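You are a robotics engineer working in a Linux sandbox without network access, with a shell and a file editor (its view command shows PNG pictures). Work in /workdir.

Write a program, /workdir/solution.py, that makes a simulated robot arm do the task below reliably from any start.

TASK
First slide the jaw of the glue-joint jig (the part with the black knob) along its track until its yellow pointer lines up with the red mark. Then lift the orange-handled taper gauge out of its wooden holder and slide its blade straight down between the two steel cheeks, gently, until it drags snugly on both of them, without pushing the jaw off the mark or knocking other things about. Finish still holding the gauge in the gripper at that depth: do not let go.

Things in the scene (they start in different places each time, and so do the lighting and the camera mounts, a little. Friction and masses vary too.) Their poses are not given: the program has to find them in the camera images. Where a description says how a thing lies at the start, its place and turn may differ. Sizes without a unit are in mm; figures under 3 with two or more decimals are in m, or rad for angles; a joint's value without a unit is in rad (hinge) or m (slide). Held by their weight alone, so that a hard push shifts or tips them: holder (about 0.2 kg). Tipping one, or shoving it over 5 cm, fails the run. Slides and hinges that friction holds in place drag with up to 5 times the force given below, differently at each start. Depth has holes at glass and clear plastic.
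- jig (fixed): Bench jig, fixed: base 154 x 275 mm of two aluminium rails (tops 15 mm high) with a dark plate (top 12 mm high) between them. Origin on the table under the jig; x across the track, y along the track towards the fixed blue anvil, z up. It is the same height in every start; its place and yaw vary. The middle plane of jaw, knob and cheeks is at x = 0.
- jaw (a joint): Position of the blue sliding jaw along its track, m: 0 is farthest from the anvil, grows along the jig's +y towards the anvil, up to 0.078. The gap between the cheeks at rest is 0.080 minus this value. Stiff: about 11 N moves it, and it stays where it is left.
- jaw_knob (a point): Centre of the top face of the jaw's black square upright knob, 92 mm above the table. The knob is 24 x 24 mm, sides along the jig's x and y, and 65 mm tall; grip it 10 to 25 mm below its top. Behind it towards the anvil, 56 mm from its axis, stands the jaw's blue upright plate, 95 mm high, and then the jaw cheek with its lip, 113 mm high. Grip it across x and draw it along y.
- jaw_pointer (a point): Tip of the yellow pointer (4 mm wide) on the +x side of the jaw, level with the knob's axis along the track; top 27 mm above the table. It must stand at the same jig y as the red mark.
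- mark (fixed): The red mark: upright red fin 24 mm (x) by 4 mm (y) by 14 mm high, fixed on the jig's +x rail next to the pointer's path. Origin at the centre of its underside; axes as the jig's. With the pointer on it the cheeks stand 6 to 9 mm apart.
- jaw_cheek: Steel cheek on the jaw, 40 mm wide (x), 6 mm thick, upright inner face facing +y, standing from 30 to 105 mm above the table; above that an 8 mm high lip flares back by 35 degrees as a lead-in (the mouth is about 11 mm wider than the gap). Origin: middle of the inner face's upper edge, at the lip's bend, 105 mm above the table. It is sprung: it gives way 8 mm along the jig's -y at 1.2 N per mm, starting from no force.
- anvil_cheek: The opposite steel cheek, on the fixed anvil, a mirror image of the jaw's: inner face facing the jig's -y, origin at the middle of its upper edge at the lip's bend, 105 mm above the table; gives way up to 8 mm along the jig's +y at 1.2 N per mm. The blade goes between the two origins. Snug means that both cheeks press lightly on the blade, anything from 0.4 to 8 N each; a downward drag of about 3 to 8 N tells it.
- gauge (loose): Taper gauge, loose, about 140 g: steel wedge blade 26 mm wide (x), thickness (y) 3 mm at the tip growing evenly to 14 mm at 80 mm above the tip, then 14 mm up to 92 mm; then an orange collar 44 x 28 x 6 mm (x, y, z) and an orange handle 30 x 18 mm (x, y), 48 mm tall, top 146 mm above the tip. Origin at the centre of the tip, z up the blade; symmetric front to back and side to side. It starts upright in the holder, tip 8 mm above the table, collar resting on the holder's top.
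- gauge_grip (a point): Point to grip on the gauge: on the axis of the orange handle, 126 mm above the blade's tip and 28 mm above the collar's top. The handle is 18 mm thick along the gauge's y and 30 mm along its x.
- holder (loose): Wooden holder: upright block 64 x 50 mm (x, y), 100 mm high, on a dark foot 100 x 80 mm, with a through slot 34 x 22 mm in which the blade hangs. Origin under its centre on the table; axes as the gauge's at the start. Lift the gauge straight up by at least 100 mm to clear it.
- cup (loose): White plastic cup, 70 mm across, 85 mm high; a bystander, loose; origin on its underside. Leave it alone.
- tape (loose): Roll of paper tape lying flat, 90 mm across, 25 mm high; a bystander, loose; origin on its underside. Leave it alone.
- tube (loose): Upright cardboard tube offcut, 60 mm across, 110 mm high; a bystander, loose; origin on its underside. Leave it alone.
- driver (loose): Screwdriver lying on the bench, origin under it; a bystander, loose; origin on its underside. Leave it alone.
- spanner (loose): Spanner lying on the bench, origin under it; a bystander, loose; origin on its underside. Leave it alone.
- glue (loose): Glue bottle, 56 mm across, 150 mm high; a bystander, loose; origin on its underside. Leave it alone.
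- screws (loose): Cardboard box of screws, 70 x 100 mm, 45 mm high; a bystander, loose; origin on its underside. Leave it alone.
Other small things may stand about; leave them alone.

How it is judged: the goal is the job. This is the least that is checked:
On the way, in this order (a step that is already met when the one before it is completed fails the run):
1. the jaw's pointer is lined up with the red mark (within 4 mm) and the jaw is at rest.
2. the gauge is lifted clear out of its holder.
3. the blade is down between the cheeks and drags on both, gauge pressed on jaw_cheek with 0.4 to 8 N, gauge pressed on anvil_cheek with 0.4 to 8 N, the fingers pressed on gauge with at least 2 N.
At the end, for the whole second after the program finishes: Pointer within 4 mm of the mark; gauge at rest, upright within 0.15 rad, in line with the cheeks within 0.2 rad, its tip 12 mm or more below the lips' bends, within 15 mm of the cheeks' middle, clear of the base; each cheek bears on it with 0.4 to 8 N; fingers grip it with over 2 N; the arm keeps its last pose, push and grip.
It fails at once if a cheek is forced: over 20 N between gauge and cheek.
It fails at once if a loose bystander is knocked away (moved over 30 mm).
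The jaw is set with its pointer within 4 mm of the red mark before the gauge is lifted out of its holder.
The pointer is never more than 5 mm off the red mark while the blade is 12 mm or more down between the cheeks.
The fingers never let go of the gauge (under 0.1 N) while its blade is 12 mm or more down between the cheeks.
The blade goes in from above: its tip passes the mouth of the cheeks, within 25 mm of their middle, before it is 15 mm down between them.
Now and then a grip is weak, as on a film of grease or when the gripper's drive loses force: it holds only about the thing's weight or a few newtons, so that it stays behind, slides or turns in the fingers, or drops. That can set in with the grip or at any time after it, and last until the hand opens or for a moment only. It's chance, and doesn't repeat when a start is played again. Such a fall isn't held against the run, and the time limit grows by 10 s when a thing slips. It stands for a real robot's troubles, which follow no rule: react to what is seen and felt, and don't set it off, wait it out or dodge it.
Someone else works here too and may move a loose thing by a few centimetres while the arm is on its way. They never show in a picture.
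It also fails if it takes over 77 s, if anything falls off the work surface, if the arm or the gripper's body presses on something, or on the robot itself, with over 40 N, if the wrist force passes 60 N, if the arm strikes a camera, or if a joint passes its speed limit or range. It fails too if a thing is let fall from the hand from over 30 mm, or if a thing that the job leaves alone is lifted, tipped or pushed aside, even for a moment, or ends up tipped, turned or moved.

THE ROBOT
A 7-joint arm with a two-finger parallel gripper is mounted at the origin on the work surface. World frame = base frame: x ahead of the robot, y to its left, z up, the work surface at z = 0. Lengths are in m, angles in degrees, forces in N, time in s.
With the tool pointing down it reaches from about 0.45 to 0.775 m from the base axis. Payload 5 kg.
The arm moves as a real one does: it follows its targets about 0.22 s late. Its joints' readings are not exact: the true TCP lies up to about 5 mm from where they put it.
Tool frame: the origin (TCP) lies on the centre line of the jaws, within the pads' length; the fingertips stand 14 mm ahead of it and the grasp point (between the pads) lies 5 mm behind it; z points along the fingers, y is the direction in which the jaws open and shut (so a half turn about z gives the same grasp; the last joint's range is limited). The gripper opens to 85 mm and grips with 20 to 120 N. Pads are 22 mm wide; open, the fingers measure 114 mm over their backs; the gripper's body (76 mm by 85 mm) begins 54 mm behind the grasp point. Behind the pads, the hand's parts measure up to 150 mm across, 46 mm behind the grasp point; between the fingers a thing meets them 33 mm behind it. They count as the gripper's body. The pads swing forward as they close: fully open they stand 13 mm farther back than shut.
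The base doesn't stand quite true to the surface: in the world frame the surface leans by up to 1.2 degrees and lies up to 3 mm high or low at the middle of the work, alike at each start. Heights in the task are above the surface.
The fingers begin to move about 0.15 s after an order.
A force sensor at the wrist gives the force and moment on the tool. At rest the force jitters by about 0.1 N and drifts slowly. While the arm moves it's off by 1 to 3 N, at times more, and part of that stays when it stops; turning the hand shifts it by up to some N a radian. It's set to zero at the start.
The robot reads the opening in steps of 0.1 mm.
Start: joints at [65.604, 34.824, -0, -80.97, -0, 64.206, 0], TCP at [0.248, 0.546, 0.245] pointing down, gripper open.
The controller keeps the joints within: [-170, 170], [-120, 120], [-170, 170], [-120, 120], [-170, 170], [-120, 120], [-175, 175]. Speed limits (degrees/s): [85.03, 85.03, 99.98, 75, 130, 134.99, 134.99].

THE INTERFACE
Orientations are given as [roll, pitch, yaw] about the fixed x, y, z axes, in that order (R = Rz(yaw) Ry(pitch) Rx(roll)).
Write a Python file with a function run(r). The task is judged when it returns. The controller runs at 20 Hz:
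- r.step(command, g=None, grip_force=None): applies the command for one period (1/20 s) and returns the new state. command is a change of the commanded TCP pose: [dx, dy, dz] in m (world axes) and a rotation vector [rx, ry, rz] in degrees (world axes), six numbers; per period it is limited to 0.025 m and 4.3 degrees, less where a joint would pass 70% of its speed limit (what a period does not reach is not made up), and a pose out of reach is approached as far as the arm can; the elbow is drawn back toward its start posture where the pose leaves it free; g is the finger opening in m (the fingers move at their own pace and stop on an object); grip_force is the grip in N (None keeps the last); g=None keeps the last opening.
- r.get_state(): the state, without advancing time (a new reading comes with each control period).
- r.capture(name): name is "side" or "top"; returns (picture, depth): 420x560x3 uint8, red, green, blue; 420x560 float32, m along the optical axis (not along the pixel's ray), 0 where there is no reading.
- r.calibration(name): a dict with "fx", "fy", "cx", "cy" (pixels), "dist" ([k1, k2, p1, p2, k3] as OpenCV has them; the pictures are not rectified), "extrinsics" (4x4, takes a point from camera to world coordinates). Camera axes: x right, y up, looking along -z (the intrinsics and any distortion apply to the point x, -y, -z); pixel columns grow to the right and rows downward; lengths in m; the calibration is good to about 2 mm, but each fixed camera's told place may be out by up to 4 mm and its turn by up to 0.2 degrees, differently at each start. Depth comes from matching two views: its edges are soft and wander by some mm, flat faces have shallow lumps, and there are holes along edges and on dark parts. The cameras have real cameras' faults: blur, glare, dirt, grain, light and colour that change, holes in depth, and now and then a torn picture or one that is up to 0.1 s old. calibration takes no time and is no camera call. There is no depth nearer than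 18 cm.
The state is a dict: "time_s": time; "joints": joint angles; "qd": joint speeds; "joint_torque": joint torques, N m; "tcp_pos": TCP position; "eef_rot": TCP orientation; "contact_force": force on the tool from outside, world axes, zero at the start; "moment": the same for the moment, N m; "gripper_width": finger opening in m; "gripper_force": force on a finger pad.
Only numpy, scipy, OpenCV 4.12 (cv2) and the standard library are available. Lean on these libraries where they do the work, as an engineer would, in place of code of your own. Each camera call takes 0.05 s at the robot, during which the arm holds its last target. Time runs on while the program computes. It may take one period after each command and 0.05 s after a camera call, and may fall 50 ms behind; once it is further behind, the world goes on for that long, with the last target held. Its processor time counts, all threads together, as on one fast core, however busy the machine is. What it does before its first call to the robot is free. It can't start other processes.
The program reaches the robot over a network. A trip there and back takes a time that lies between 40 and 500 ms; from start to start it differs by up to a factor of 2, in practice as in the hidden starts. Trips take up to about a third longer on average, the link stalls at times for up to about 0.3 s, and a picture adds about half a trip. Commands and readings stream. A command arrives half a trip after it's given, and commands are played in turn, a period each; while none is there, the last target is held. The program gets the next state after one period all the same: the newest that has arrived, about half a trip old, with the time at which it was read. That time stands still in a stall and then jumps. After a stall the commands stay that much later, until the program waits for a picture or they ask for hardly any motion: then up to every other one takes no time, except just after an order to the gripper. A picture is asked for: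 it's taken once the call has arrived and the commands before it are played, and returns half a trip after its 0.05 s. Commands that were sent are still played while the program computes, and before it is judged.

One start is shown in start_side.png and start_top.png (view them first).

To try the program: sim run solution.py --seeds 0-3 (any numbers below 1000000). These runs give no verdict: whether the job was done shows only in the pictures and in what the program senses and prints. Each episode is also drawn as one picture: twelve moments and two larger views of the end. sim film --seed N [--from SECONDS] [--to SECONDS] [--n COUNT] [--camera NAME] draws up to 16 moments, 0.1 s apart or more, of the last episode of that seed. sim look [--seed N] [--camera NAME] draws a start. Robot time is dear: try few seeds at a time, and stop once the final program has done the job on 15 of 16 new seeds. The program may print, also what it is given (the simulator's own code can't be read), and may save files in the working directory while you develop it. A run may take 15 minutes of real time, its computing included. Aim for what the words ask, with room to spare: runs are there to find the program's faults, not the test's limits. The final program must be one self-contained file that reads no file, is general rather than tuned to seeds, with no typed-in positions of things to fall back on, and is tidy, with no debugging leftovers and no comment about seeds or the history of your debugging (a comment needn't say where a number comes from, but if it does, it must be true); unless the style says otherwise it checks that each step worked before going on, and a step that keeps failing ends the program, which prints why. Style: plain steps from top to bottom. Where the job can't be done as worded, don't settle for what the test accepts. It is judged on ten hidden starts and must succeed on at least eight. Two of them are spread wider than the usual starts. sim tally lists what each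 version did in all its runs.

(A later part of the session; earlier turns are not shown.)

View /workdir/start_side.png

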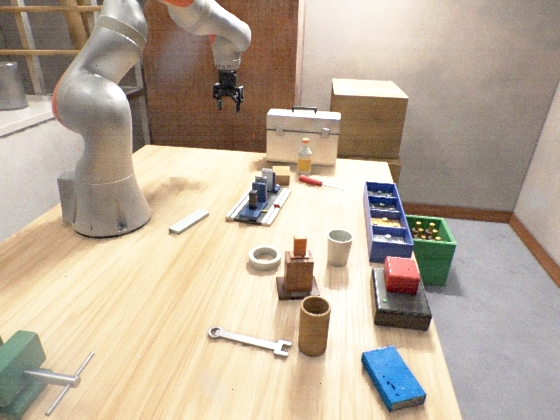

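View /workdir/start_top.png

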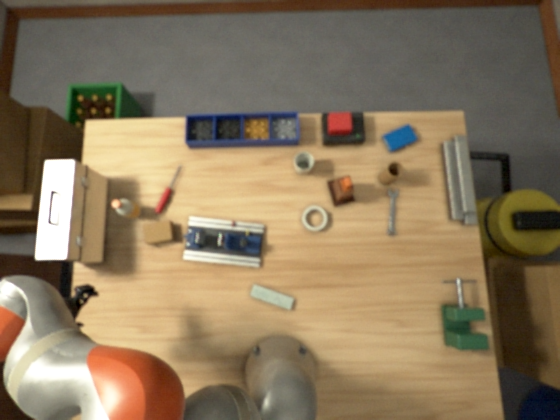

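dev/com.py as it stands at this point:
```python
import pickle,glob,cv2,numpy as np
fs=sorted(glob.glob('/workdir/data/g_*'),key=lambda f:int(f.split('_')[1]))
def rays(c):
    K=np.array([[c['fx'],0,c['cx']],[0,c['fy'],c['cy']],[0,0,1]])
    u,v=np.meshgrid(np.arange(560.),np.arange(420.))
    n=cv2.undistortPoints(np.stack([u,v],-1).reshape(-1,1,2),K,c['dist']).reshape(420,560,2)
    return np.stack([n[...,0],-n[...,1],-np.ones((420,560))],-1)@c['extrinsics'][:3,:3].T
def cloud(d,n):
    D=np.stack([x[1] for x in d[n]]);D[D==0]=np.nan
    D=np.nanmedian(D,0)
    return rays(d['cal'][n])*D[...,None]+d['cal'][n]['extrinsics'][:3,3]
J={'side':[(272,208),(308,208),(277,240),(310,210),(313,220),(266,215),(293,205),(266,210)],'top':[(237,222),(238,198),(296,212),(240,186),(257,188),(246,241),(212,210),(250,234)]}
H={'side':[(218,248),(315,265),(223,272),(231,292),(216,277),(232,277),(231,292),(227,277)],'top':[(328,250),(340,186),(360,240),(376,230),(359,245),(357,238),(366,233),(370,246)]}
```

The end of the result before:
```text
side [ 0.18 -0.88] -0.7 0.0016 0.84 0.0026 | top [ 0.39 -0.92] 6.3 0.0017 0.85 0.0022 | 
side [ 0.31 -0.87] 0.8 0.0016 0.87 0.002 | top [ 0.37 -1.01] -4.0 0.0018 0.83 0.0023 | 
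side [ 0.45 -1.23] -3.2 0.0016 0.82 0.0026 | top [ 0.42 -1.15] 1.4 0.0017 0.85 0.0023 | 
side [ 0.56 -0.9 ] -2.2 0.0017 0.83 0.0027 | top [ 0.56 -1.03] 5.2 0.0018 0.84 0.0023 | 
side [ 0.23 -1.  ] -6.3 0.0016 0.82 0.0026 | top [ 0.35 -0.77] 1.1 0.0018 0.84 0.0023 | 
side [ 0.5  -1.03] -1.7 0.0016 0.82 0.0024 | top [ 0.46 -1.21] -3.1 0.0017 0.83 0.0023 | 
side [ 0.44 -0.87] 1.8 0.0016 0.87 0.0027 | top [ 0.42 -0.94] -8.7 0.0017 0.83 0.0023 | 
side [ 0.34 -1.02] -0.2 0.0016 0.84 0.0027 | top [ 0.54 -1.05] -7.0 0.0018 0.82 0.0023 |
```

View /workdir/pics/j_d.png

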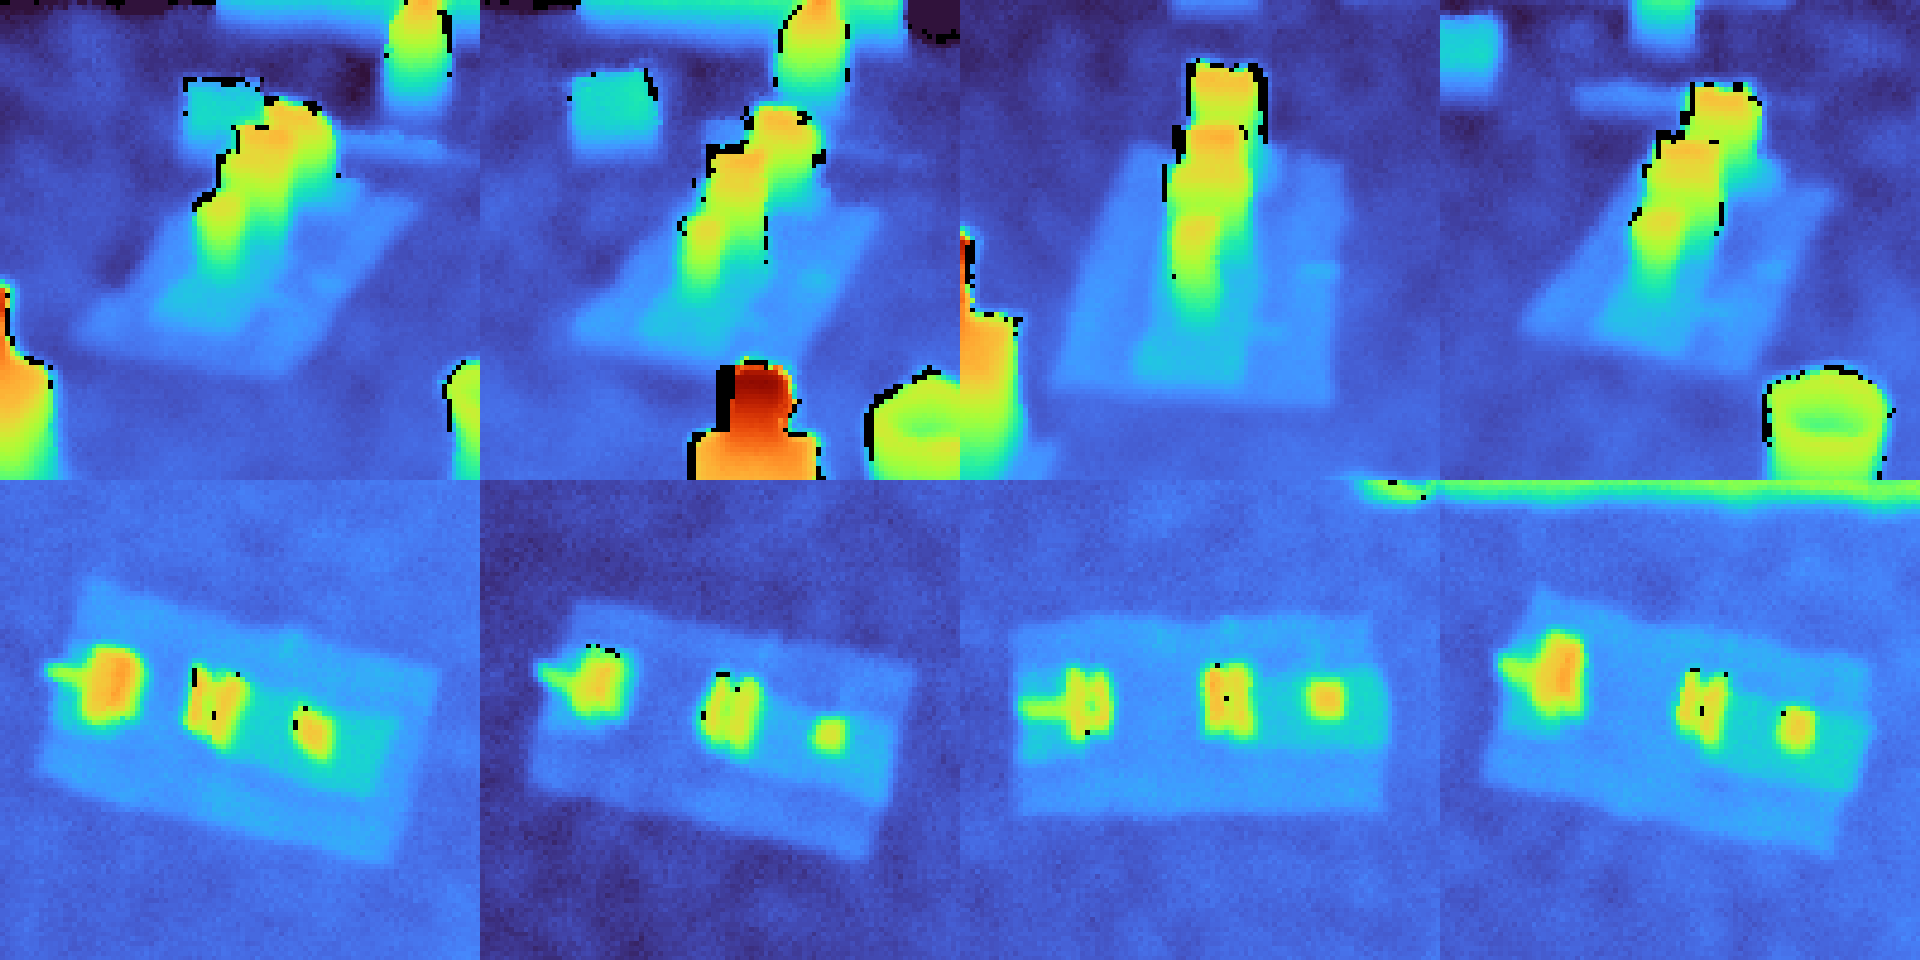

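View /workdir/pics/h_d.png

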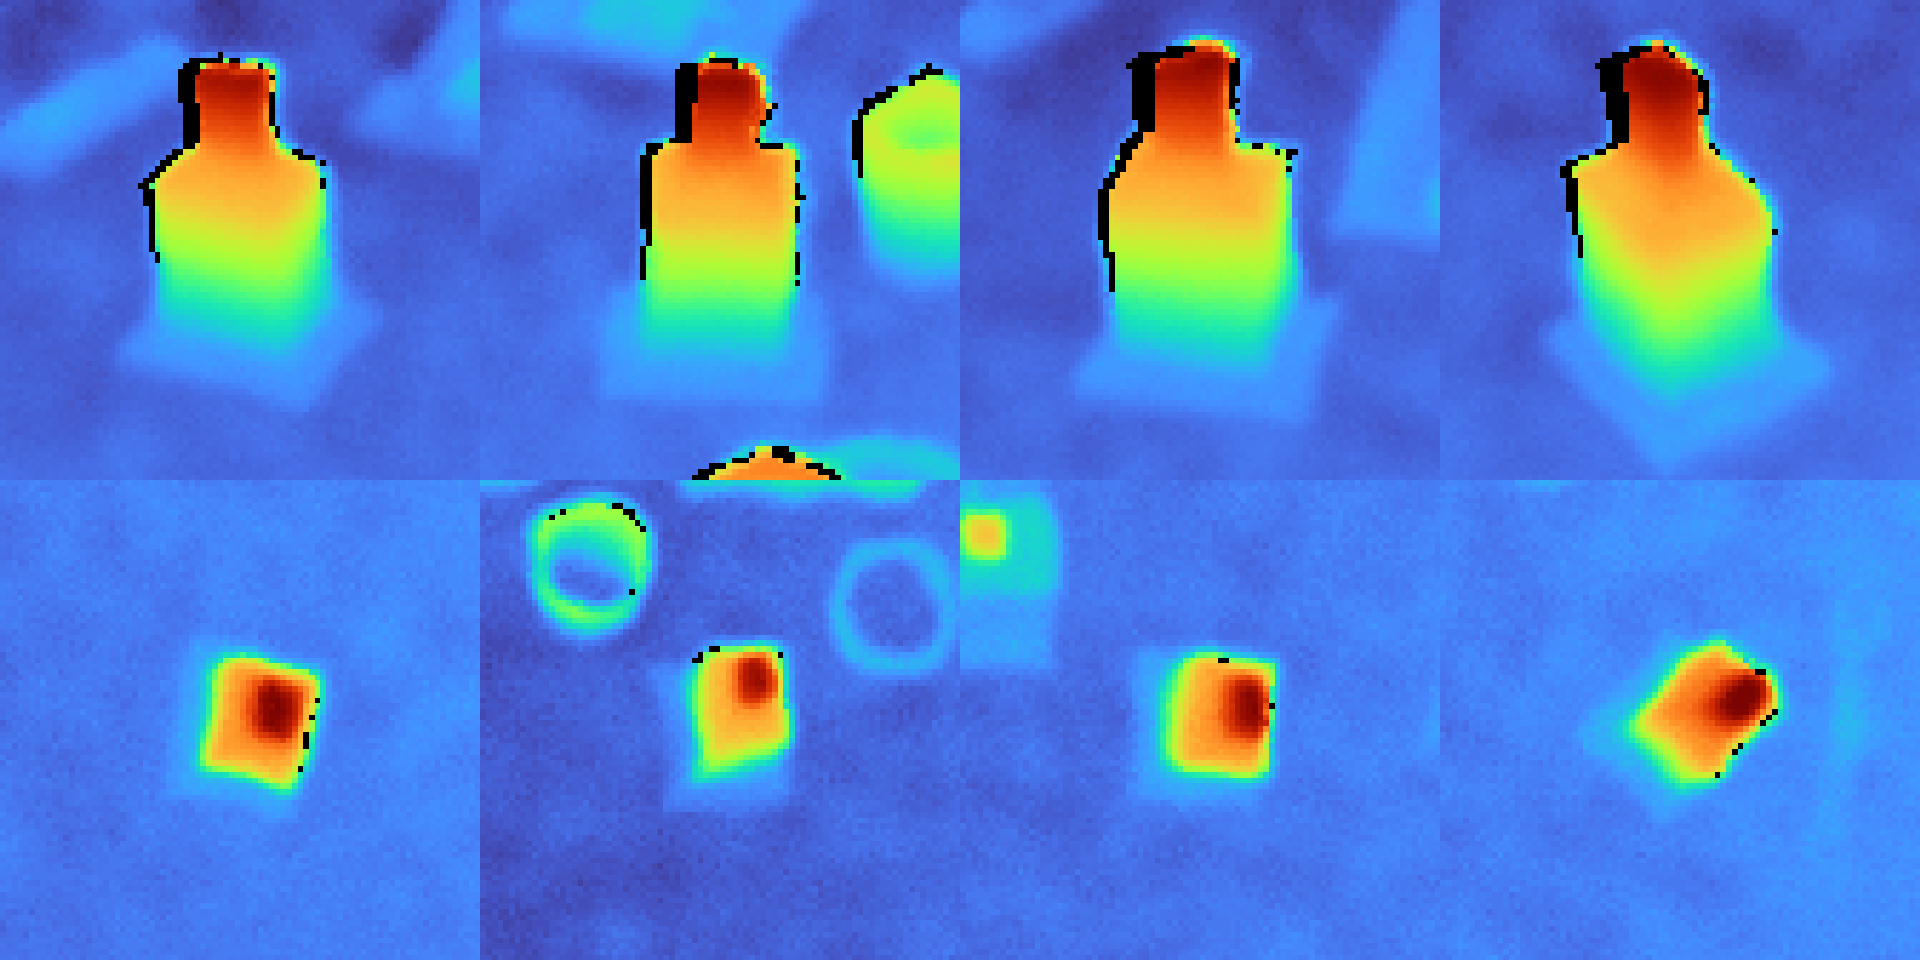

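```bash
cd /workdir; cat > dev/v4.py <<'E'
from com import *
import warnings;warnings.simplefilter('ignore')
from scipy.spatial.transform import Rotation as Rot
from scipy import ndimage as ndi, optimize as opt
def proj(c,P):
    E=c['extrinsics'];Q=(P.reshape(-1,3)-E[:3,3])@E[:3,:3]*[1,-1,-1]
    K=np.array([[c['fx'],0,c['cx']],[0,c['fy'],c['cy']],[0,0,1]])
    return cv2.projectPoints(Q,np.zeros(3),np.zeros(3),K,c['dist'])[0].reshape(P.shape[:-1]+(2,))
RT=Rot.from_euler('xy',[-1.0,-0.42],degrees=True).as_matrix()
out=[];pts=[]
for f,(u,v) in zip(fs,J['top']):
    d=pickle.load(open(f,'rb'));c=d['cal']['top']
    P=cloud(d,'top')@RT; cam=c['extrinsics'][:3,3]@RT
    z0=np.nanmedian(P[v-60:v+60,u-60:u+60,2]); zt=-0.005
    P=cam+(P-cam)*(cam[2]-zt)/(cam[2]-z0); P[...,2]-=zt
    lab,_=ndi.label(ndi.binary_opening(ndi.binary_fill_holes(P[...,2]>.008),iterations=2))
    Q=P[lab==lab[v+12,u]]
    (cx,cy),(w,h),a=cv2.minAreaRect(Q[:,:2].astype(np.float32))
    a=(a+45)%90-45
    im=np.mean([x[0] for x in d['top']],0).astype(np.float32)
    def ortho(p,z,s=.0005):
        X,Y=np.meshgrid(np.arange(.1,-.1,-s),np.arange(.17,-.17,-s),indexing='ij')
        cs,sn=np.cos(p[2]),np.sin(p[2])
        W=np.stack([p[0]+cs*X-sn*Y,p[1]+sn*X+cs*Y,0*X+z+zt],-1)@RT.T
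        uv=proj(c,W).astype(np.float32)
        return cv2.remap(im,uv[...,0],uv[...,1],cv2.INTER_CUBIC)
    def cost(p):
        o=ortho(p*[1e-3,1e-3,1e-2],.015,.002)[1:,1:]
        k=np.r_[5:28];A=o[k];B=o[::-1][k]
        g=lambda x:ndi.gaussian_filter(x,(1,1,0))
        A=g(A);B=g(B)
        gx=lambda x:np.diff(x[...,2],axis=0)[:,25:-25].mean(1)
        r=lambda x:(x[7:20,:,2]/x[7:20].sum(-1)).mean(0)
        gy=lambda x:np.diff(r(x))
        return -(gx(A)*gx(B)).sum()/100-1e4*(gy(A)*-gy(A)[::-1]+gy(B)*-gy(B)[::-1]).sum()
    p=opt.minimize(cost,[cx*1e3,cy*1e3,np.radians(a)*100],method='Powell',options=dict(xtol=.02,ftol=1e-4),bounds=[(cx*1e3-10,cx*1e3+10),(cy*1e3-10,cy*1e3+10),(np.radians(a)*100-6,np.radians(a)*100+6)]).x*[1e-3,1e-3,1e-2]
    print(cx,cy,w,h,a,p,np.degrees(p[2]))
    o=np.clip(ortho(p,.015),0,255).astype(np.uint8)[:,:,::-1].copy()
    for y in range(-160,170,20): cv2.line(o,(340-2*y,0),(340-2*y,12),(0,0,0));cv2.putText(o,str(y),(325-2*y,24),0,.33,(0,0,0))
    for x in range(-80,90,20): cv2.line(o,(0,200-2*x),(12,200-2*x),(0,0,0));cv2.putText(o,str(x),(14,204-2*x),0,.33,(0,0,0))
    cv2.rectangle(o,(340-275,200-154),(340+275,200+154),(0,255,0))
    out.append(o); pts.append(p)
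cv2.imwrite('pics/ortho.png',np.vstack([np.hstack(out[i:i+2]) for i in range(0,8,2)]))
np.save('data/jp.npy',pts)
E
python3 dev/v4.py
```

View /workdir/pics/ortho.png

```text
0.5366407036781311 0.14235815405845642 0.28894278407096863 0.1420285403728485 -26.915546417236328 [ 0.54164903  0.13236378 -0.44335705] -25.402487696986643
0.5991035103797913 0.1717708706855774 0.2759261131286621 0.15850910544395447 -11.801856994628906 [ 0.59794893  0.17003818 -0.2159199 ] -12.371298827388548
0.5639102458953857 -0.025941699743270874 0.13722552359104156 0.2892204225063324 17.650585174560547 [ 0.55899892 -0.02125836  0.25049398] 14.352247964524604
nan nan 0.0 0.0 0.0 [        nan         nan -0.01416408] -0.8115419273356341
nan nan 0.0 0.0 0.0 [        nan         nan -0.01416408] -0.8115419273356341
0.44802820682525635 0.11960991472005844 0.2880696952342987 0.1619957685470581 -1.991729736328125 [ 0.44619238  0.11334685 -0.05935605] -3.4008508850573507
0.5651353597640991 0.24534597992897034 0.30322927236557007 0.1014440506696701 -20.368080139160156 [ 0.56642224  0.23535013 -0.29579786] -16.947969242561307
0.4996818006038666 0.12462887167930603 0.26417502760887146 0.15903426706790924 -24.273574829101562 [ 0.48972779  0.13116488 -0.48338138] -27.695713028888683
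```

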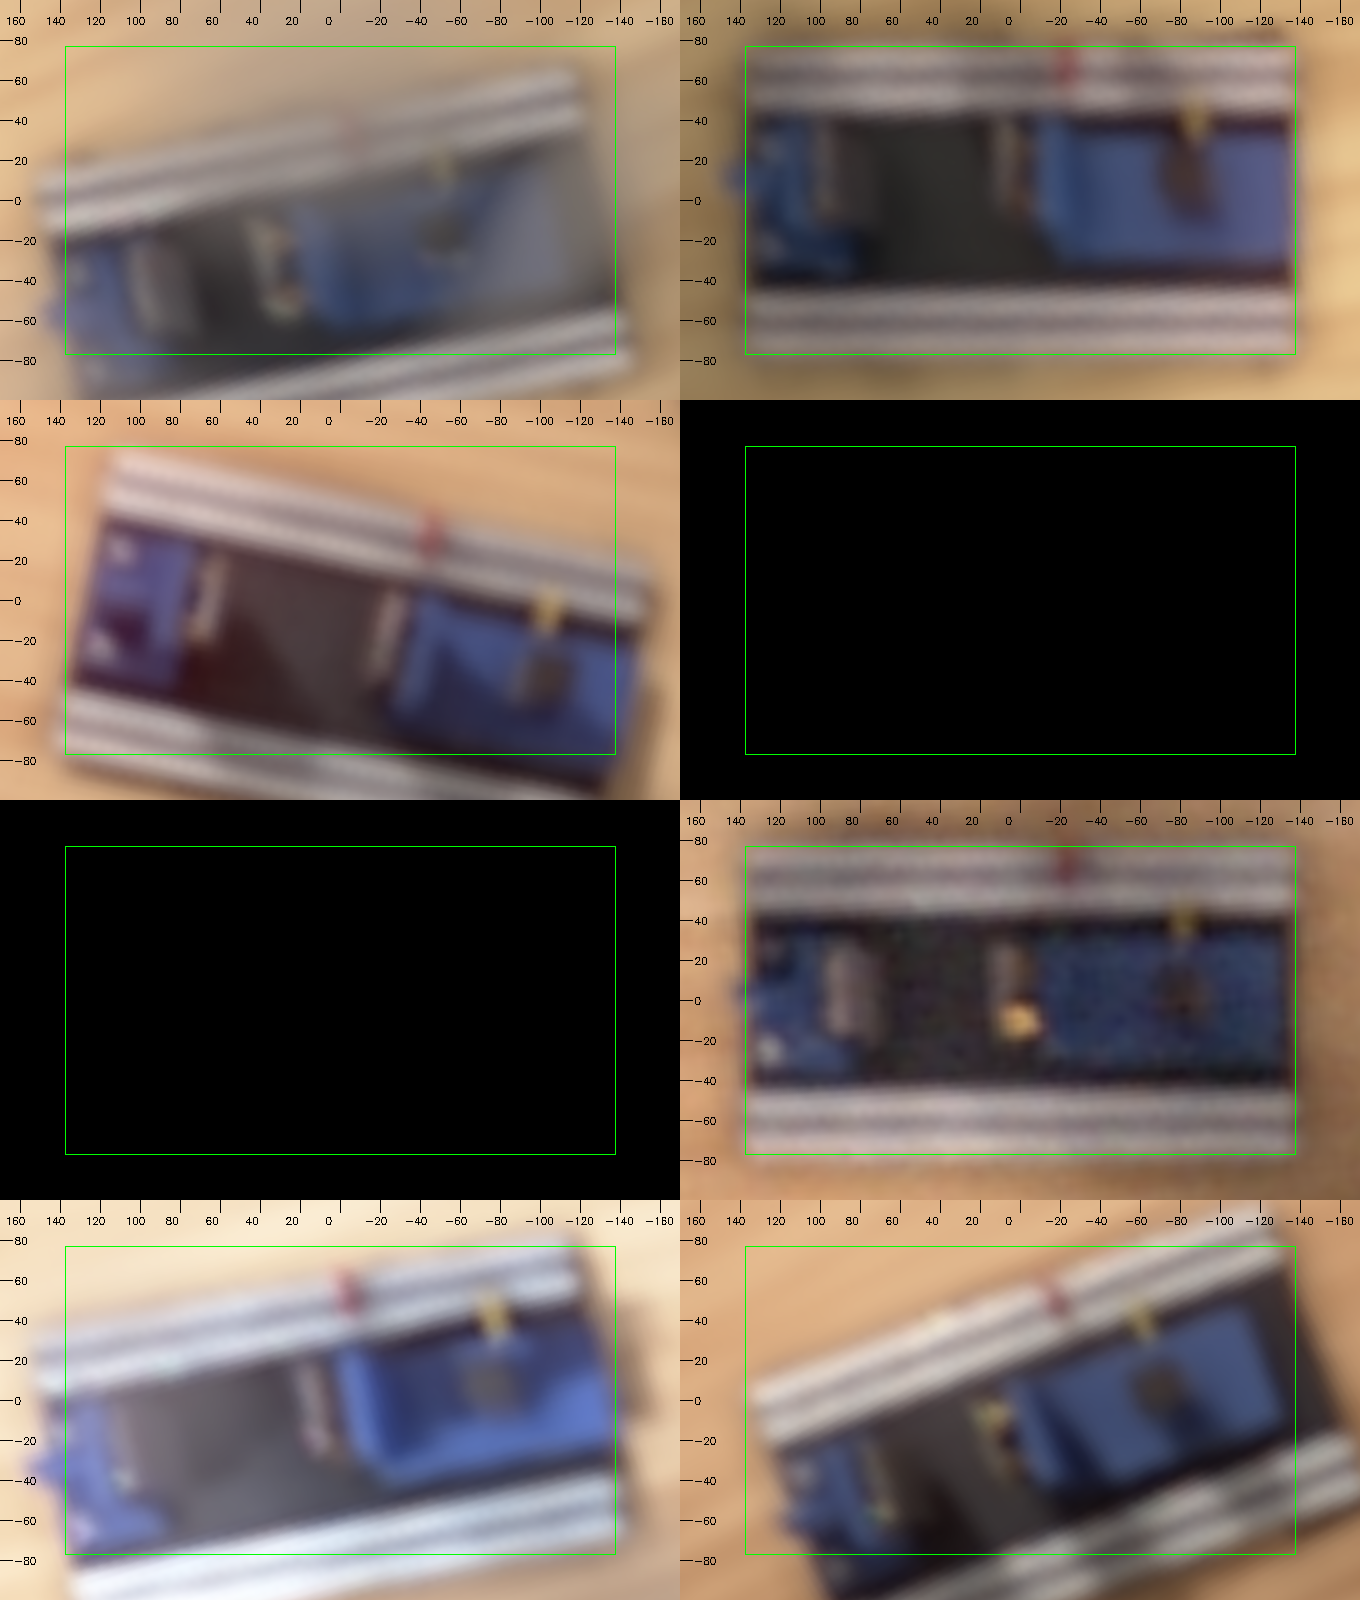

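```bash
cd /workdir; cat > dev/per.py <<'E'
import itertools

import cv2
import numpy as np
from scipy import ndimage, optimize
from scipy.spatial.transform import Rotation


def box(size_x, size_y, bottom, top, x=0.0, y=0.0):
    """An upright box as its lowest and highest corner."""
    return np.array([[x - size_x / 2, y - size_y / 2, bottom], [x + size_x / 2, y + size_y / 2, top]])


JIG_BASE = [box(32, 275, 0, 15, x=61), box(32, 275, 0, 15, x=-61), box(90, 275, 0, 12)]
JIG_ANVIL = [box(80, 52, 12, 27, y=110), box(44, 26, 12, 100, y=79)]
JIG_JAW = [box(66, 115, 12, 27, y=-60), box(44, 26, 12, 100, y=-5), box(24, 24, 27, 92, y=-75)]
HOLDER = [box(100, 80, 0, 10), box(64, 50, 10, 100)]
GAUGE_IN_HOLDER = [box(44, 28, 100, 106), box(30, 18, 106, 154)]
WORK_MIDDLE = np.array([550.0, 0.0, 0.0])


class Failure(Exception):
    """A step that cannot be done; the message says why."""


def turn(yaw):
    return Rotation.from_euler("z", yaw, degrees=True).as_matrix()


def place(points, pose):
    return np.asarray(points, float) @ turn(pose[2]).T + [pose[0], pose[1], 0]


def unplace(points, pose):
    return (np.asarray(points, float) - [pose[0], pose[1], 0]) @ turn(pose[2])


class Camera:
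    def __init__(self, r, name):
        self.r, self.name = r, name
        c = r.calibration(name)
        self.matrix = np.array([[c["fx"], 0, c["cx"]], [0, c["fy"], c["cy"]], [0, 0, 1]])
        self.dist = np.asarray(c["dist"], float)
        extrinsics = np.asarray(c["extrinsics"], float)
        self.axes = extrinsics[:3, :3] * [1, -1, -1]
        self.centre = extrinsics[:3, 3] * 1000
        self.depth_scale = 1000.0
        pixels = np.dstack(np.meshgrid(np.arange(560.0), np.arange(420.0)))
        flat = cv2.undistortPoints(pixels.reshape(-1, 1, 2), self.matrix, self.dist)
        self.rays = np.dstack([flat.reshape(420, 560, 2), np.ones((420, 560))])

    def look(self, frames=3):
        pictures, depths = zip(*(self.r.capture(self.name) for _ in range(frames)))
        self.picture = np.median(pictures, axis=0).astype(np.float32)
        depths = np.sort(depths, axis=0)
        middle = (frames + (depths == 0).sum(axis=0)) // 2
        depth = np.take_along_axis(depths, np.minimum(middle, frames - 1)[None], axis=0)[0]
        self.depth = np.where(depth > 0, depth, np.nan)

    def cloud(self):
        return (self.rays * (self.depth * self.depth_scale)[..., None]) @ self.axes.T + self.centre

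    def level(self):
        points = self.cloud()[::3, ::3].reshape(-1, 3) - WORK_MIDDLE
        points = points[np.all(np.abs(points) < [280, 500, 30], axis=1)]
        design = np.c_[points[:, :2], np.ones(len(points))]
        flat = np.ones(len(points), bool)
        for tolerance in (10, 6, 4, 4):
            plane = np.linalg.lstsq(design[flat], points[flat, 2], rcond=None)[0]
            flat = np.abs(design @ plane - points[:, 2]) < tolerance
        lean = Rotation.from_rotvec([plane[1], -plane[0], 0])
        self.axes = lean.inv().as_matrix() @ self.axes
        self.centre = lean.inv().apply(self.centre - WORK_MIDDLE) + WORK_MIDDLE
        self.depth_scale *= self.centre[2] / (self.centre[2] - plane[2])
        return lean

    def project(self, points):
        local = (points.reshape(-1, 3) - self.centre) @ self.axes
        pixels = cv2.projectPoints(local, np.zeros(3), np.zeros(3), self.matrix, self.dist)[0]
        return pixels.reshape(points.shape[:-1] + (2,))

    def hidden(self, points, margin=40):
        """Which of the points have something well in front of them."""
        seen = sample(self.depth, self.project(points))[..., 0] * self.depth_scale
        return seen < (points - self.centre) @ self.axes[:, 2] - margin


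def sample(image, pixels):
    channels = np.moveaxis(np.atleast_3d(image), -1, 0)
    where = [pixels[..., 1], pixels[..., 0]]
    return np.stack([ndimage.map_coordinates(c, where, order=1, mode="nearest") for c in channels], axis=-1)


def box_distance(points, boxes):
    boxes = np.asarray(boxes)
    outside = np.maximum(boxes[:, 0] - points[:, None], points[:, None] - boxes[:, 1])
    return (np.linalg.norm(np.maximum(outside, 0), axis=2) + np.minimum(outside.max(axis=2), 0)).min(axis=1)


def visible_edges(boxes, eye, step=5.0):
    points, directions = [], []
    for corners, axis, a, b in itertools.product(boxes, range(3), (0, 1), (0, 1)):
        along = np.arange(corners[0, axis] + step / 2, corners[1, axis] - 2, step)
        edge = np.empty((len(along), 3))
        edge[:, axis] = along
        edge[:, axis - 1] = corners[a, axis - 1]
        edge[:, axis - 2] = corners[b, axis - 2]
        points.append(edge)
        directions.append(np.tile(np.eye(3)[axis], (len(along), 1)))
    points, directions = np.vstack(points), np.vstack(directions)
    visible = np.ones(len(points), bool)
    for corners in boxes:
        crossings = (corners[:, None] + [[[0.1]], [[-0.1]]] - points) / (eye - points)
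        enter, leave = crossings.min(axis=0).max(axis=1), crossings.max(axis=0).min(axis=1)
        visible &= (enter > leave) | (leave < 0)
    return points[visible], directions[visible]


def fit_edges(camera, points, directions, to_bench, start, steps):
    keep = ~camera.hidden(to_bench(points, start))
    points, directions = points[keep], directions[keep]
    along = camera.project(to_bench(points + directions, start)) - camera.project(to_bench(points, start))
    across = along[:, ::-1] * [1, -1] / np.linalg.norm(along, axis=1, keepdims=True)
    image = cv2.GaussianBlur(camera.picture, None, 0.8)

    def weakness(pose):
        pixels = camera.project(to_bench(points, pose))
        left, right = sample(image, np.stack([pixels + 0.6 * across, pixels - 0.6 * across]))
        return -np.mean(np.linalg.norm(left - right, axis=1))

    simplex = np.vstack([start, start + np.diag(steps)])
    best = optimize.minimize(weakness, start, method="Nelder-Mead",
                             options={"initial_simplex": simplex, "xatol": 0.1, "fatol": 0.1})
    return best.x, -best.fun


def fit_boxes(camera, boxes, pose):
    points, directions = visible_edges(boxes, unplace(camera.centre, pose))
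    return fit_edges(camera, points, directions, place, np.asarray(pose, float), [2, 2, 2])


def find_jig(top):
    cell, corner, shape = 6.0, np.array([200.0, -600.0]), (120, 200)
    points = top.cloud().reshape(-1, 3)
    points = points[points[:, 2] > -15]
    index = np.round((points[:, :2] - corner) / cell).astype(int)
    inside = np.all((index >= 0) & (index < shape), axis=1)
    heights = np.zeros(shape, np.float32)
    np.maximum.at(heights, tuple(index[inside].T), points[inside, 2])
    heights = np.sqrt(np.minimum(heights, 100) + 4)

    half = 27
    grid = np.dstack(np.meshgrid(*[np.arange(-half, half + 1) * cell] * 2, [0], indexing="ij")).reshape(-1, 3)
    matches = []
    for yaw in range(-180, 180, 5):
        local = grid @ turn(yaw)
        model = np.zeros(len(grid), np.float32)
        for low, high in JIG_BASE + JIG_ANVIL + JIG_JAW:
            model[np.all((local[:, :2] >= low[:2]) & (local[:, :2] <= high[:2]), axis=1)] = high[2]
        model = cv2.GaussianBlur(np.sqrt(model + 4).reshape(2 * half + 1, -1), None, 1.0)
        _, score, _, (column, row) = cv2.minMaxLoc(cv2.matchTemplate(heights, model, cv2.TM_CCOEFF_NORMED))
        matches.append((score, *(corner + cell * (np.array([row, column]) + half)), yaw))
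    score, *pose = max(matches)
    print(round(score,2),np.round(pose),round(max(m[0] for m in matches if abs((m[3]-pose[2]+180)%360-180)>40),2),end=' ')
    points, directions = visible_edges(JIG_BASE, unplace(top.centre, pose), 8)
    keep = points[:, 2] > 10
    return fit_edges(top, points[keep], directions[keep], place, np.array(pose), [3, 3, 2])[0]


def stripe(camera, jig, x_range, y_range, height, tint):
    xs, ys = np.arange(*x_range, 2.0), np.arange(*y_range, 0.25)
    grid = np.dstack(np.meshgrid(xs, ys, [height], indexing="ij")).reshape(len(xs), len(ys), 3)
    colour = sample(camera.picture, camera.project(place(grid, jig)))
    profile = colour.mean(axis=0) @ tint
    response = -ndimage.gaussian_filter1d(profile, 20, order=2, mode="nearest", truncate=6) * 400
    peak = np.argmax(response)
    return ys[peak], response[peak], response[np.abs(ys-ys[peak])>12].max()


def find_holder(camera, guess=None):
    points = camera.cloud()
    red, green, blue = np.moveaxis(camera.picture, -1, 0)
    orange = (red > 1.25 * green) & (red > 1.5 * blue) & (np.abs(points[..., 2] - 135) < 22)
    orange &= np.abs(np.hypot(points[..., 0], points[..., 1]) - 600) < 250
    count, labels = cv2.connectedComponents(orange.astype(np.uint8))
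    raised = points[np.abs(points[..., 2] - 88) < 70]
    fits = []
    for label in range(1, count):
        blob = points[labels == label]
        if len(blob) < 8:
            continue
        centre = np.median(blob[:, :2], axis=0)
        near = raised[np.linalg.norm(raised[:, :2] - centre, axis=1) < 60]
        near = near[::1 + len(near) // 400]
        for yaw in (0, 45, 90, 135):
            fit = optimize.least_squares(lambda pose: box_distance(unplace(near, pose), HOLDER + GAUGE_IN_HOLDER),
                                         [*centre, yaw], loss="cauchy", f_scale=3, xtol=1e-3, ftol=1e-3)
            fits.append((fit.cost / len(near), *fit.x))
    print([tuple(np.round(f,1).tolist()) for f in sorted(fits)[:8]])
    return np.array(min(fits)[1:])
E
cat > dev/t1.py <<'E'
from com import *
from per import *
import time,sys
class R:
    def __init__(s,f): s.d=pickle.load(open(f,'rb'));s.i={'top':0,'side':0}
    def calibration(s,n): return s.d['cal'][n]
    def capture(s,n): s.i[n]+=1; return s.d[n][(s.i[n]-1)%len(s.d[n])]
def draw(c,boxes,pose,w=50):
    p,_=visible_edges(boxes,unplace(c.centre,pose),3);uv=c.project(place(p,pose));u,v=uv.mean(0).astype(int)
    im=cv2.resize(c.picture[v-w:v+w,u-w:u+w,::-1].astype(np.uint8),(480,480),interpolation=cv2.INTER_CUBIC)
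    for q in (uv-[u-w,v-w]+.5)*480/2/w-.5: cv2.circle(im,tuple(np.round(q).astype(int)),1,(0,255,0),-1)
    return im
np.set_printoptions(precision=1,suppress=True,linewidth=200)
if __name__=='__main__':
  A=[]
  for f in fs:
    r=R(f);t0=time.process_time();top,side=Camera(r,'top'),Camera(r,'side')
    top.look();side.look();top.level();side.level();t1=time.process_time()
    jig=find_jig(top);t2=time.process_time()
    js=fit_boxes(side,JIG_BASE,jig)[0]
    print(jig,js-jig)
    for c,j in((top,jig),(side,js)):
      print('  ',c.name,np.array(stripe(c,j,(56,76),(-60,20),22,[1,-1,0])),np.array(stripe(c,j,(35,47),(-125,10),25,[.5,.5,-1])))
    t3=time.process_time()
    h=find_holder(top);hs=find_holder(side);t4=time.process_time()
    h2=fit_boxes(top,HOLDER+GAUGE_IN_HOLDER,h)[0];hs2=fit_boxes(side,HOLDER+GAUGE_IN_HOLDER,hs)[0]
    print('   H',h,h2,hs,hs2,np.diff([t0,t1,t2,t3,t4,time.process_time()])*1000)
    A.append([draw(top,JIG_BASE,jig),draw(side,JIG_BASE,js),draw(top,HOLDER+GAUGE_IN_HOLDER,h2,30),draw(side,HOLDER+GAUGE_IN_HOLDER,hs2,42)])
  for k in(0,4):cv2.imwrite(f'pics/fit{k}.png',np.vstack([np.hstack(a) for a in A[k:k+4]]))
E
OMP_NUM_THREADS=1 python3 dev/t1.py
```

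View /workdir/pics/fit0.png

```text
0.92 [512. 156. -15.] 0.88 [511.  151.6 -13.8] [-4.4 -4.1 -0.7]
   top [-24.    2.2   0.1] [-66.    3.8   0.7]
   side [-20.    7.8   1. ] [-63.5   8.3   0.7]
[(2.8, 606.1, 477.1, 53.6), (2.9, 408.9, -175.9, -11.9), (2.9, 408.9, -175.9, 167.8), (2.9, 604.1, 477.8, 73.9), (3.4, 600.0, 476.7, 115.5), (3.8, 608.5, 471.0, -5.5), (4.2, 404.9, -181.7, 79.4), (4.9, 406.7, -175.8, 45.8)]
[(1.5, 404.7, -177.1, 167.1), (1.5, 404.8, -177.1, -12.8), (2.5, 410.8, -171.7, 77.0), (2.5, 410.8, -171.7, 77.0), (3.4, 593.1, 481.1, 74.2), (3.5, 594.0, 481.0, 67.5), (3.5, 594.0, 481.0, 67.5), (4.3, 595.5, 479.6, 97.0)]
   H [606.1 477.1  53.6] [610.  481.2  60. ] [ 404.7 -177.1  167.1] [ 403.6 -175.5  168.2] [176.5 176.   43.9 319.2  66.2]
0.89 [596. 168. -15.] 0.8 [597.8 169.8 -12.3] [-0.1  1.3 -0.6]
   top [-24.5   7.1   0.2] [-88.2   9.8   1.8]
   side [-22.5   8.1   3.1] [-92.    9.8   1.1]
[(2.7, 645.6, -211.0, 7.6), (2.7, 645.8, -210.8, 8.1), (3.0, 634.7, 484.6, 45.4), (3.0, 634.7, 484.4, 46.6), (3.1, 633.5, 484.6, 70.6), (3.1, 633.5, 484.6, 70.6), (3.6, 641.8, -218.0, 98.7), (3.6, 642.0, -217.2, 104.1)]
[(1.6, 645.7, -209.0, 5.7), (1.6, 646.0, -209.0, 5.9), (2.1, 644.6, -202.5, 95.4), (2.1, 644.8, -202.5, 95.2), (4.8, 626.0, 483.8, 58.6), (5.0, 624.2, 486.6, 102.4), (5.1, 625.9, 486.7, 107.7), (5.8, 616.0, 480.6, -10.3)]
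   H [ 645.6 -211.     7.6] [ 645.3 -208.8    3.7] [ 645.7 -209.     5.7] [ 646.2 -209.2    5.1] [172.4 167.4  36.8 422.8  47.7]
0.9 [536. -42.   5.] 0.82 [533.6 -34.4   2.3] [ 1.2 -4.9  0. ]
   top [-25.2   8.2   0.2] [-90.   12.6   2.2]
   side [-20.    7.    1.8] [-88.2  10.5   0.4]
[(2.7, 430.6, -268.0, 175.8), (2.7, 430.3, -268.0, -3.2), (2.7, 430.3, -268.0, -3.2), (3.0, 572.2, 531.5, 62.0), (3.0, 571.6, 531.9, 74.8), (3.0, 571.6, 531.9, 74.8), (3.9, 576.9, 525.5, 0.9), (4.1, 427.5, -273.9, 87.2)]
[(1.4, 430.7, -268.1, -0.5), (1.4, 430.8, -268.2, -0.4), (1.4, 430.2, -268.1, 179.1), (2.0, 434.1, -261.8, 87.4), (4.5, 566.7, 523.7, 81.5), (4.6, 569.7, 523.2, 108.5), (5.1, 575.7, 521.6, 32.1), (6.1, 558.4, 517.8, -9.4)]
   H [ 430.6 -268.   175.8] [ 428.8 -266.2  178.7] [ 430.7 -268.1   -0.5] [ 432.  -269.    -1.4] [186.6 167.9  41.8 453.2  45.8]
0.89 [644. 138. -10.] 0.8 [645.1 143.  -11.7] [-4.5 -0.9  0.3]
   top [-22.2   6.1   0.6] [-94.   11.6   1.7]
   side [-21.8   8.7   0.2] [-96.5   9.1   0.2]
[(2.5, 490.0, -355.9, 137.2), (2.5, 490.0, -355.8, 136.9), (2.5, 489.8, -356.0, -42.3), (3.2, 599.2, 539.0, 85.8), (3.2, 599.1, 539.0, 86.4), (3.2, 601.5, 538.3, 45.3), (3.2, 601.7, 538.3, 42.8), (3.4, 481.6, -355.8, 45.0)]
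[(1.5, 486.5, -354.9, 137.3), (1.5, 486.5, -354.9, -42.6), (2.1, 495.6, -354.8, 45.9), (2.1, 495.7, -354.6, 46.7), (3.7, 589.2, 539.0, 82.5), (3.7, 588.8, 539.0, 80.8), (3.8, 594.3, 538.2, 112.9), (4.6, 602.2, 535.7, 28.3)]
   H [ 490.  -355.9  137.2] [ 488.6 -355.8  136.2] [ 486.5 -354.9  137.3] [ 486.5 -354.9  135.4] [162.7 184.2  46.9 484.7  43. ]
0.92 [638.  90.  10.] 0.83 [636.4  94.   12.9] [  4.7 -13.3  -0. ]
   top [-25.8   6.    0.3] [-79.    9.    3.4]
   side [-20.    8.    1.9] [-79.   10.3   0.4]
[(3.0, 419.3, -274.2, 12.9), (3.0, 419.4, -274.1, 12.7), (3.0, 419.4, -274.1, 192.7), (3.0, 616.0, 539.2, 52.1), (3.1, 615.8, 539.3, 56.2), (3.9, 607.9, 538.9, 133.3), (3.9, 617.7, 532.0, -10.9), (4.6, 419.0, -281.0, 101.6)]
[(1.0, 420.8, -283.6, 12.7), (1.0, 420.9, -283.6, 12.8), (1.9, 422.6, -276.4, 102.7), (1.9, 422.6, -276.4, 102.8), (4.5, 618.7, 527.0, 113.2), (4.5, 616.2, 528.1, 66.7), (4.7, 614.7, 527.1, 134.1), (5.4, 629.0, 520.7, 10.7)]
   H [ 419.3 -274.2   12.9] [ 417.8 -273.2   12. ] [ 420.8 -283.6   12.7] [ 423.  -284.    12.8] [161.7 174.9  84.4 216.   43.8]
0.93 [446. 114.  -5.] 0.86 [446.  114.   -3.3] [ 3.7  3.1 -1. ]
   top [-24.5   5.    1. ] [-82.5  10.1   1.5]
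   side [-21.    4.    0.8] [-86.8   7.7   0.6]
[(2.7, 574.2, 504.1, 71.1), (2.7, 574.4, 504.0, 67.3), (3.3, 454.3, -284.1, 15.7), (3.3, 455.0, -284.0, 14.9), (3.7, 577.8, 497.6, -0.6), (3.8, 457.9, -290.0, 106.2), (3.8, 457.9, -290.0, 106.0), (3.9, 567.2, 501.2, 143.6)]
[(1.3, 455.5, -279.0, 18.9), (1.4, 457.7, -278.2, 19.8), (1.7, 454.3, -272.4, 108.5), (1.7, 454.4, -272.4, 108.6), (4.7, 575.8, 514.6, 105.8), (4.8, 571.9, 513.9, 79.9), (4.8, 572.3, 514.3, 84.3), (6.2, 563.9, 508.6, -6.5)]
   H [574.2 504.1  71.1] [590.8 518.6  41.6] [ 455.5 -279.    18.9] [ 457.3 -279.4   19.6] [159.9 179.1  40.4 267.6  58.3]
0.76 [554. 240.  -5.] 0.68 [552.  247.3  -6.2] [-1.4  0.5 -0.3]
   top [-25.   10.1   0.6] [-95.   15.4   2.3]
   side [-19.2   9.1   4.8] [-96.2   9.    1.3]
[(2.5, 454.3, -314.2, -49.0), (2.5, 454.3, -314.2, 131.1), (2.5, 454.4, -314.4, 128.9), (3.4, 642.7, 538.0, 44.9), (3.5, 640.9, 537.6, 71.0), (3.8, 446.2, -313.9, 42.2), (4.0, 634.3, 538.2, 127.0), (4.1, 645.2, 530.7, -9.5)]
[(1.1, 455.1, -311.6, 136.2), (1.1, 455.1, -311.6, 136.3), (1.1, 455.1, -311.6, -43.5), (1.9, 464.6, -311.5, 46.2), (3.5, 633.9, 543.2, 110.0), (3.6, 633.9, 543.3, 105.7), (3.9, 638.9, 541.8, 42.3), (4.0, 640.3, 541.0, 34.1)]
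   H [ 454.3 -314.2  -49. ] [ 455.1 -312.5  -44.9] [ 455.1 -311.6  136.2] [ 454.8 -312.   134.5] [165.  172.9  47.7 231.5  49.6]
0.91 [464. 132.  -5.] 0.87 [463.9 123.7  -7.7] [-2.   1.3 -0.4]
   top [-23.2   6.7   0.2] [-60.5  10.    0.6]
   side [-19.2   8.1   2.2] [-61.5   8.4   1.4]
[(2.7, 582.5, 466.8, 85.6), (2.7, 582.4, 466.8, 87.0), (3.0, 584.8, 466.0, 48.4), (3.1, 432.4, -298.5, 161.7), (3.1, 432.0, -298.3, -17.0), (3.3, 588.0, 460.4, -3.2), (3.6, 425.4, -302.3, 71.9), (3.6, 425.6, -302.1, 69.0)]
[(1.7, 429.5, -298.1, -17.7), (1.7, 429.5, -298.1, 162.2), (2.5, 436.6, -293.5, 72.9), (2.5, 436.6, -293.4, 73.3), (3.9, 581.1, 473.4, 112.9), (4.0, 581.4, 473.4, 108.4), (4.2, 576.4, 473.1, 67.3), (4.8, 589.4, 470.3, 26.4)]
   H [582.5 466.8  85.6] [587.2 464.5  46.2] [ 429.5 -298.1  -17.7] [ 430.  -298.9  -16.8] [151.4 174.7  38.  313.1  76.4]
```

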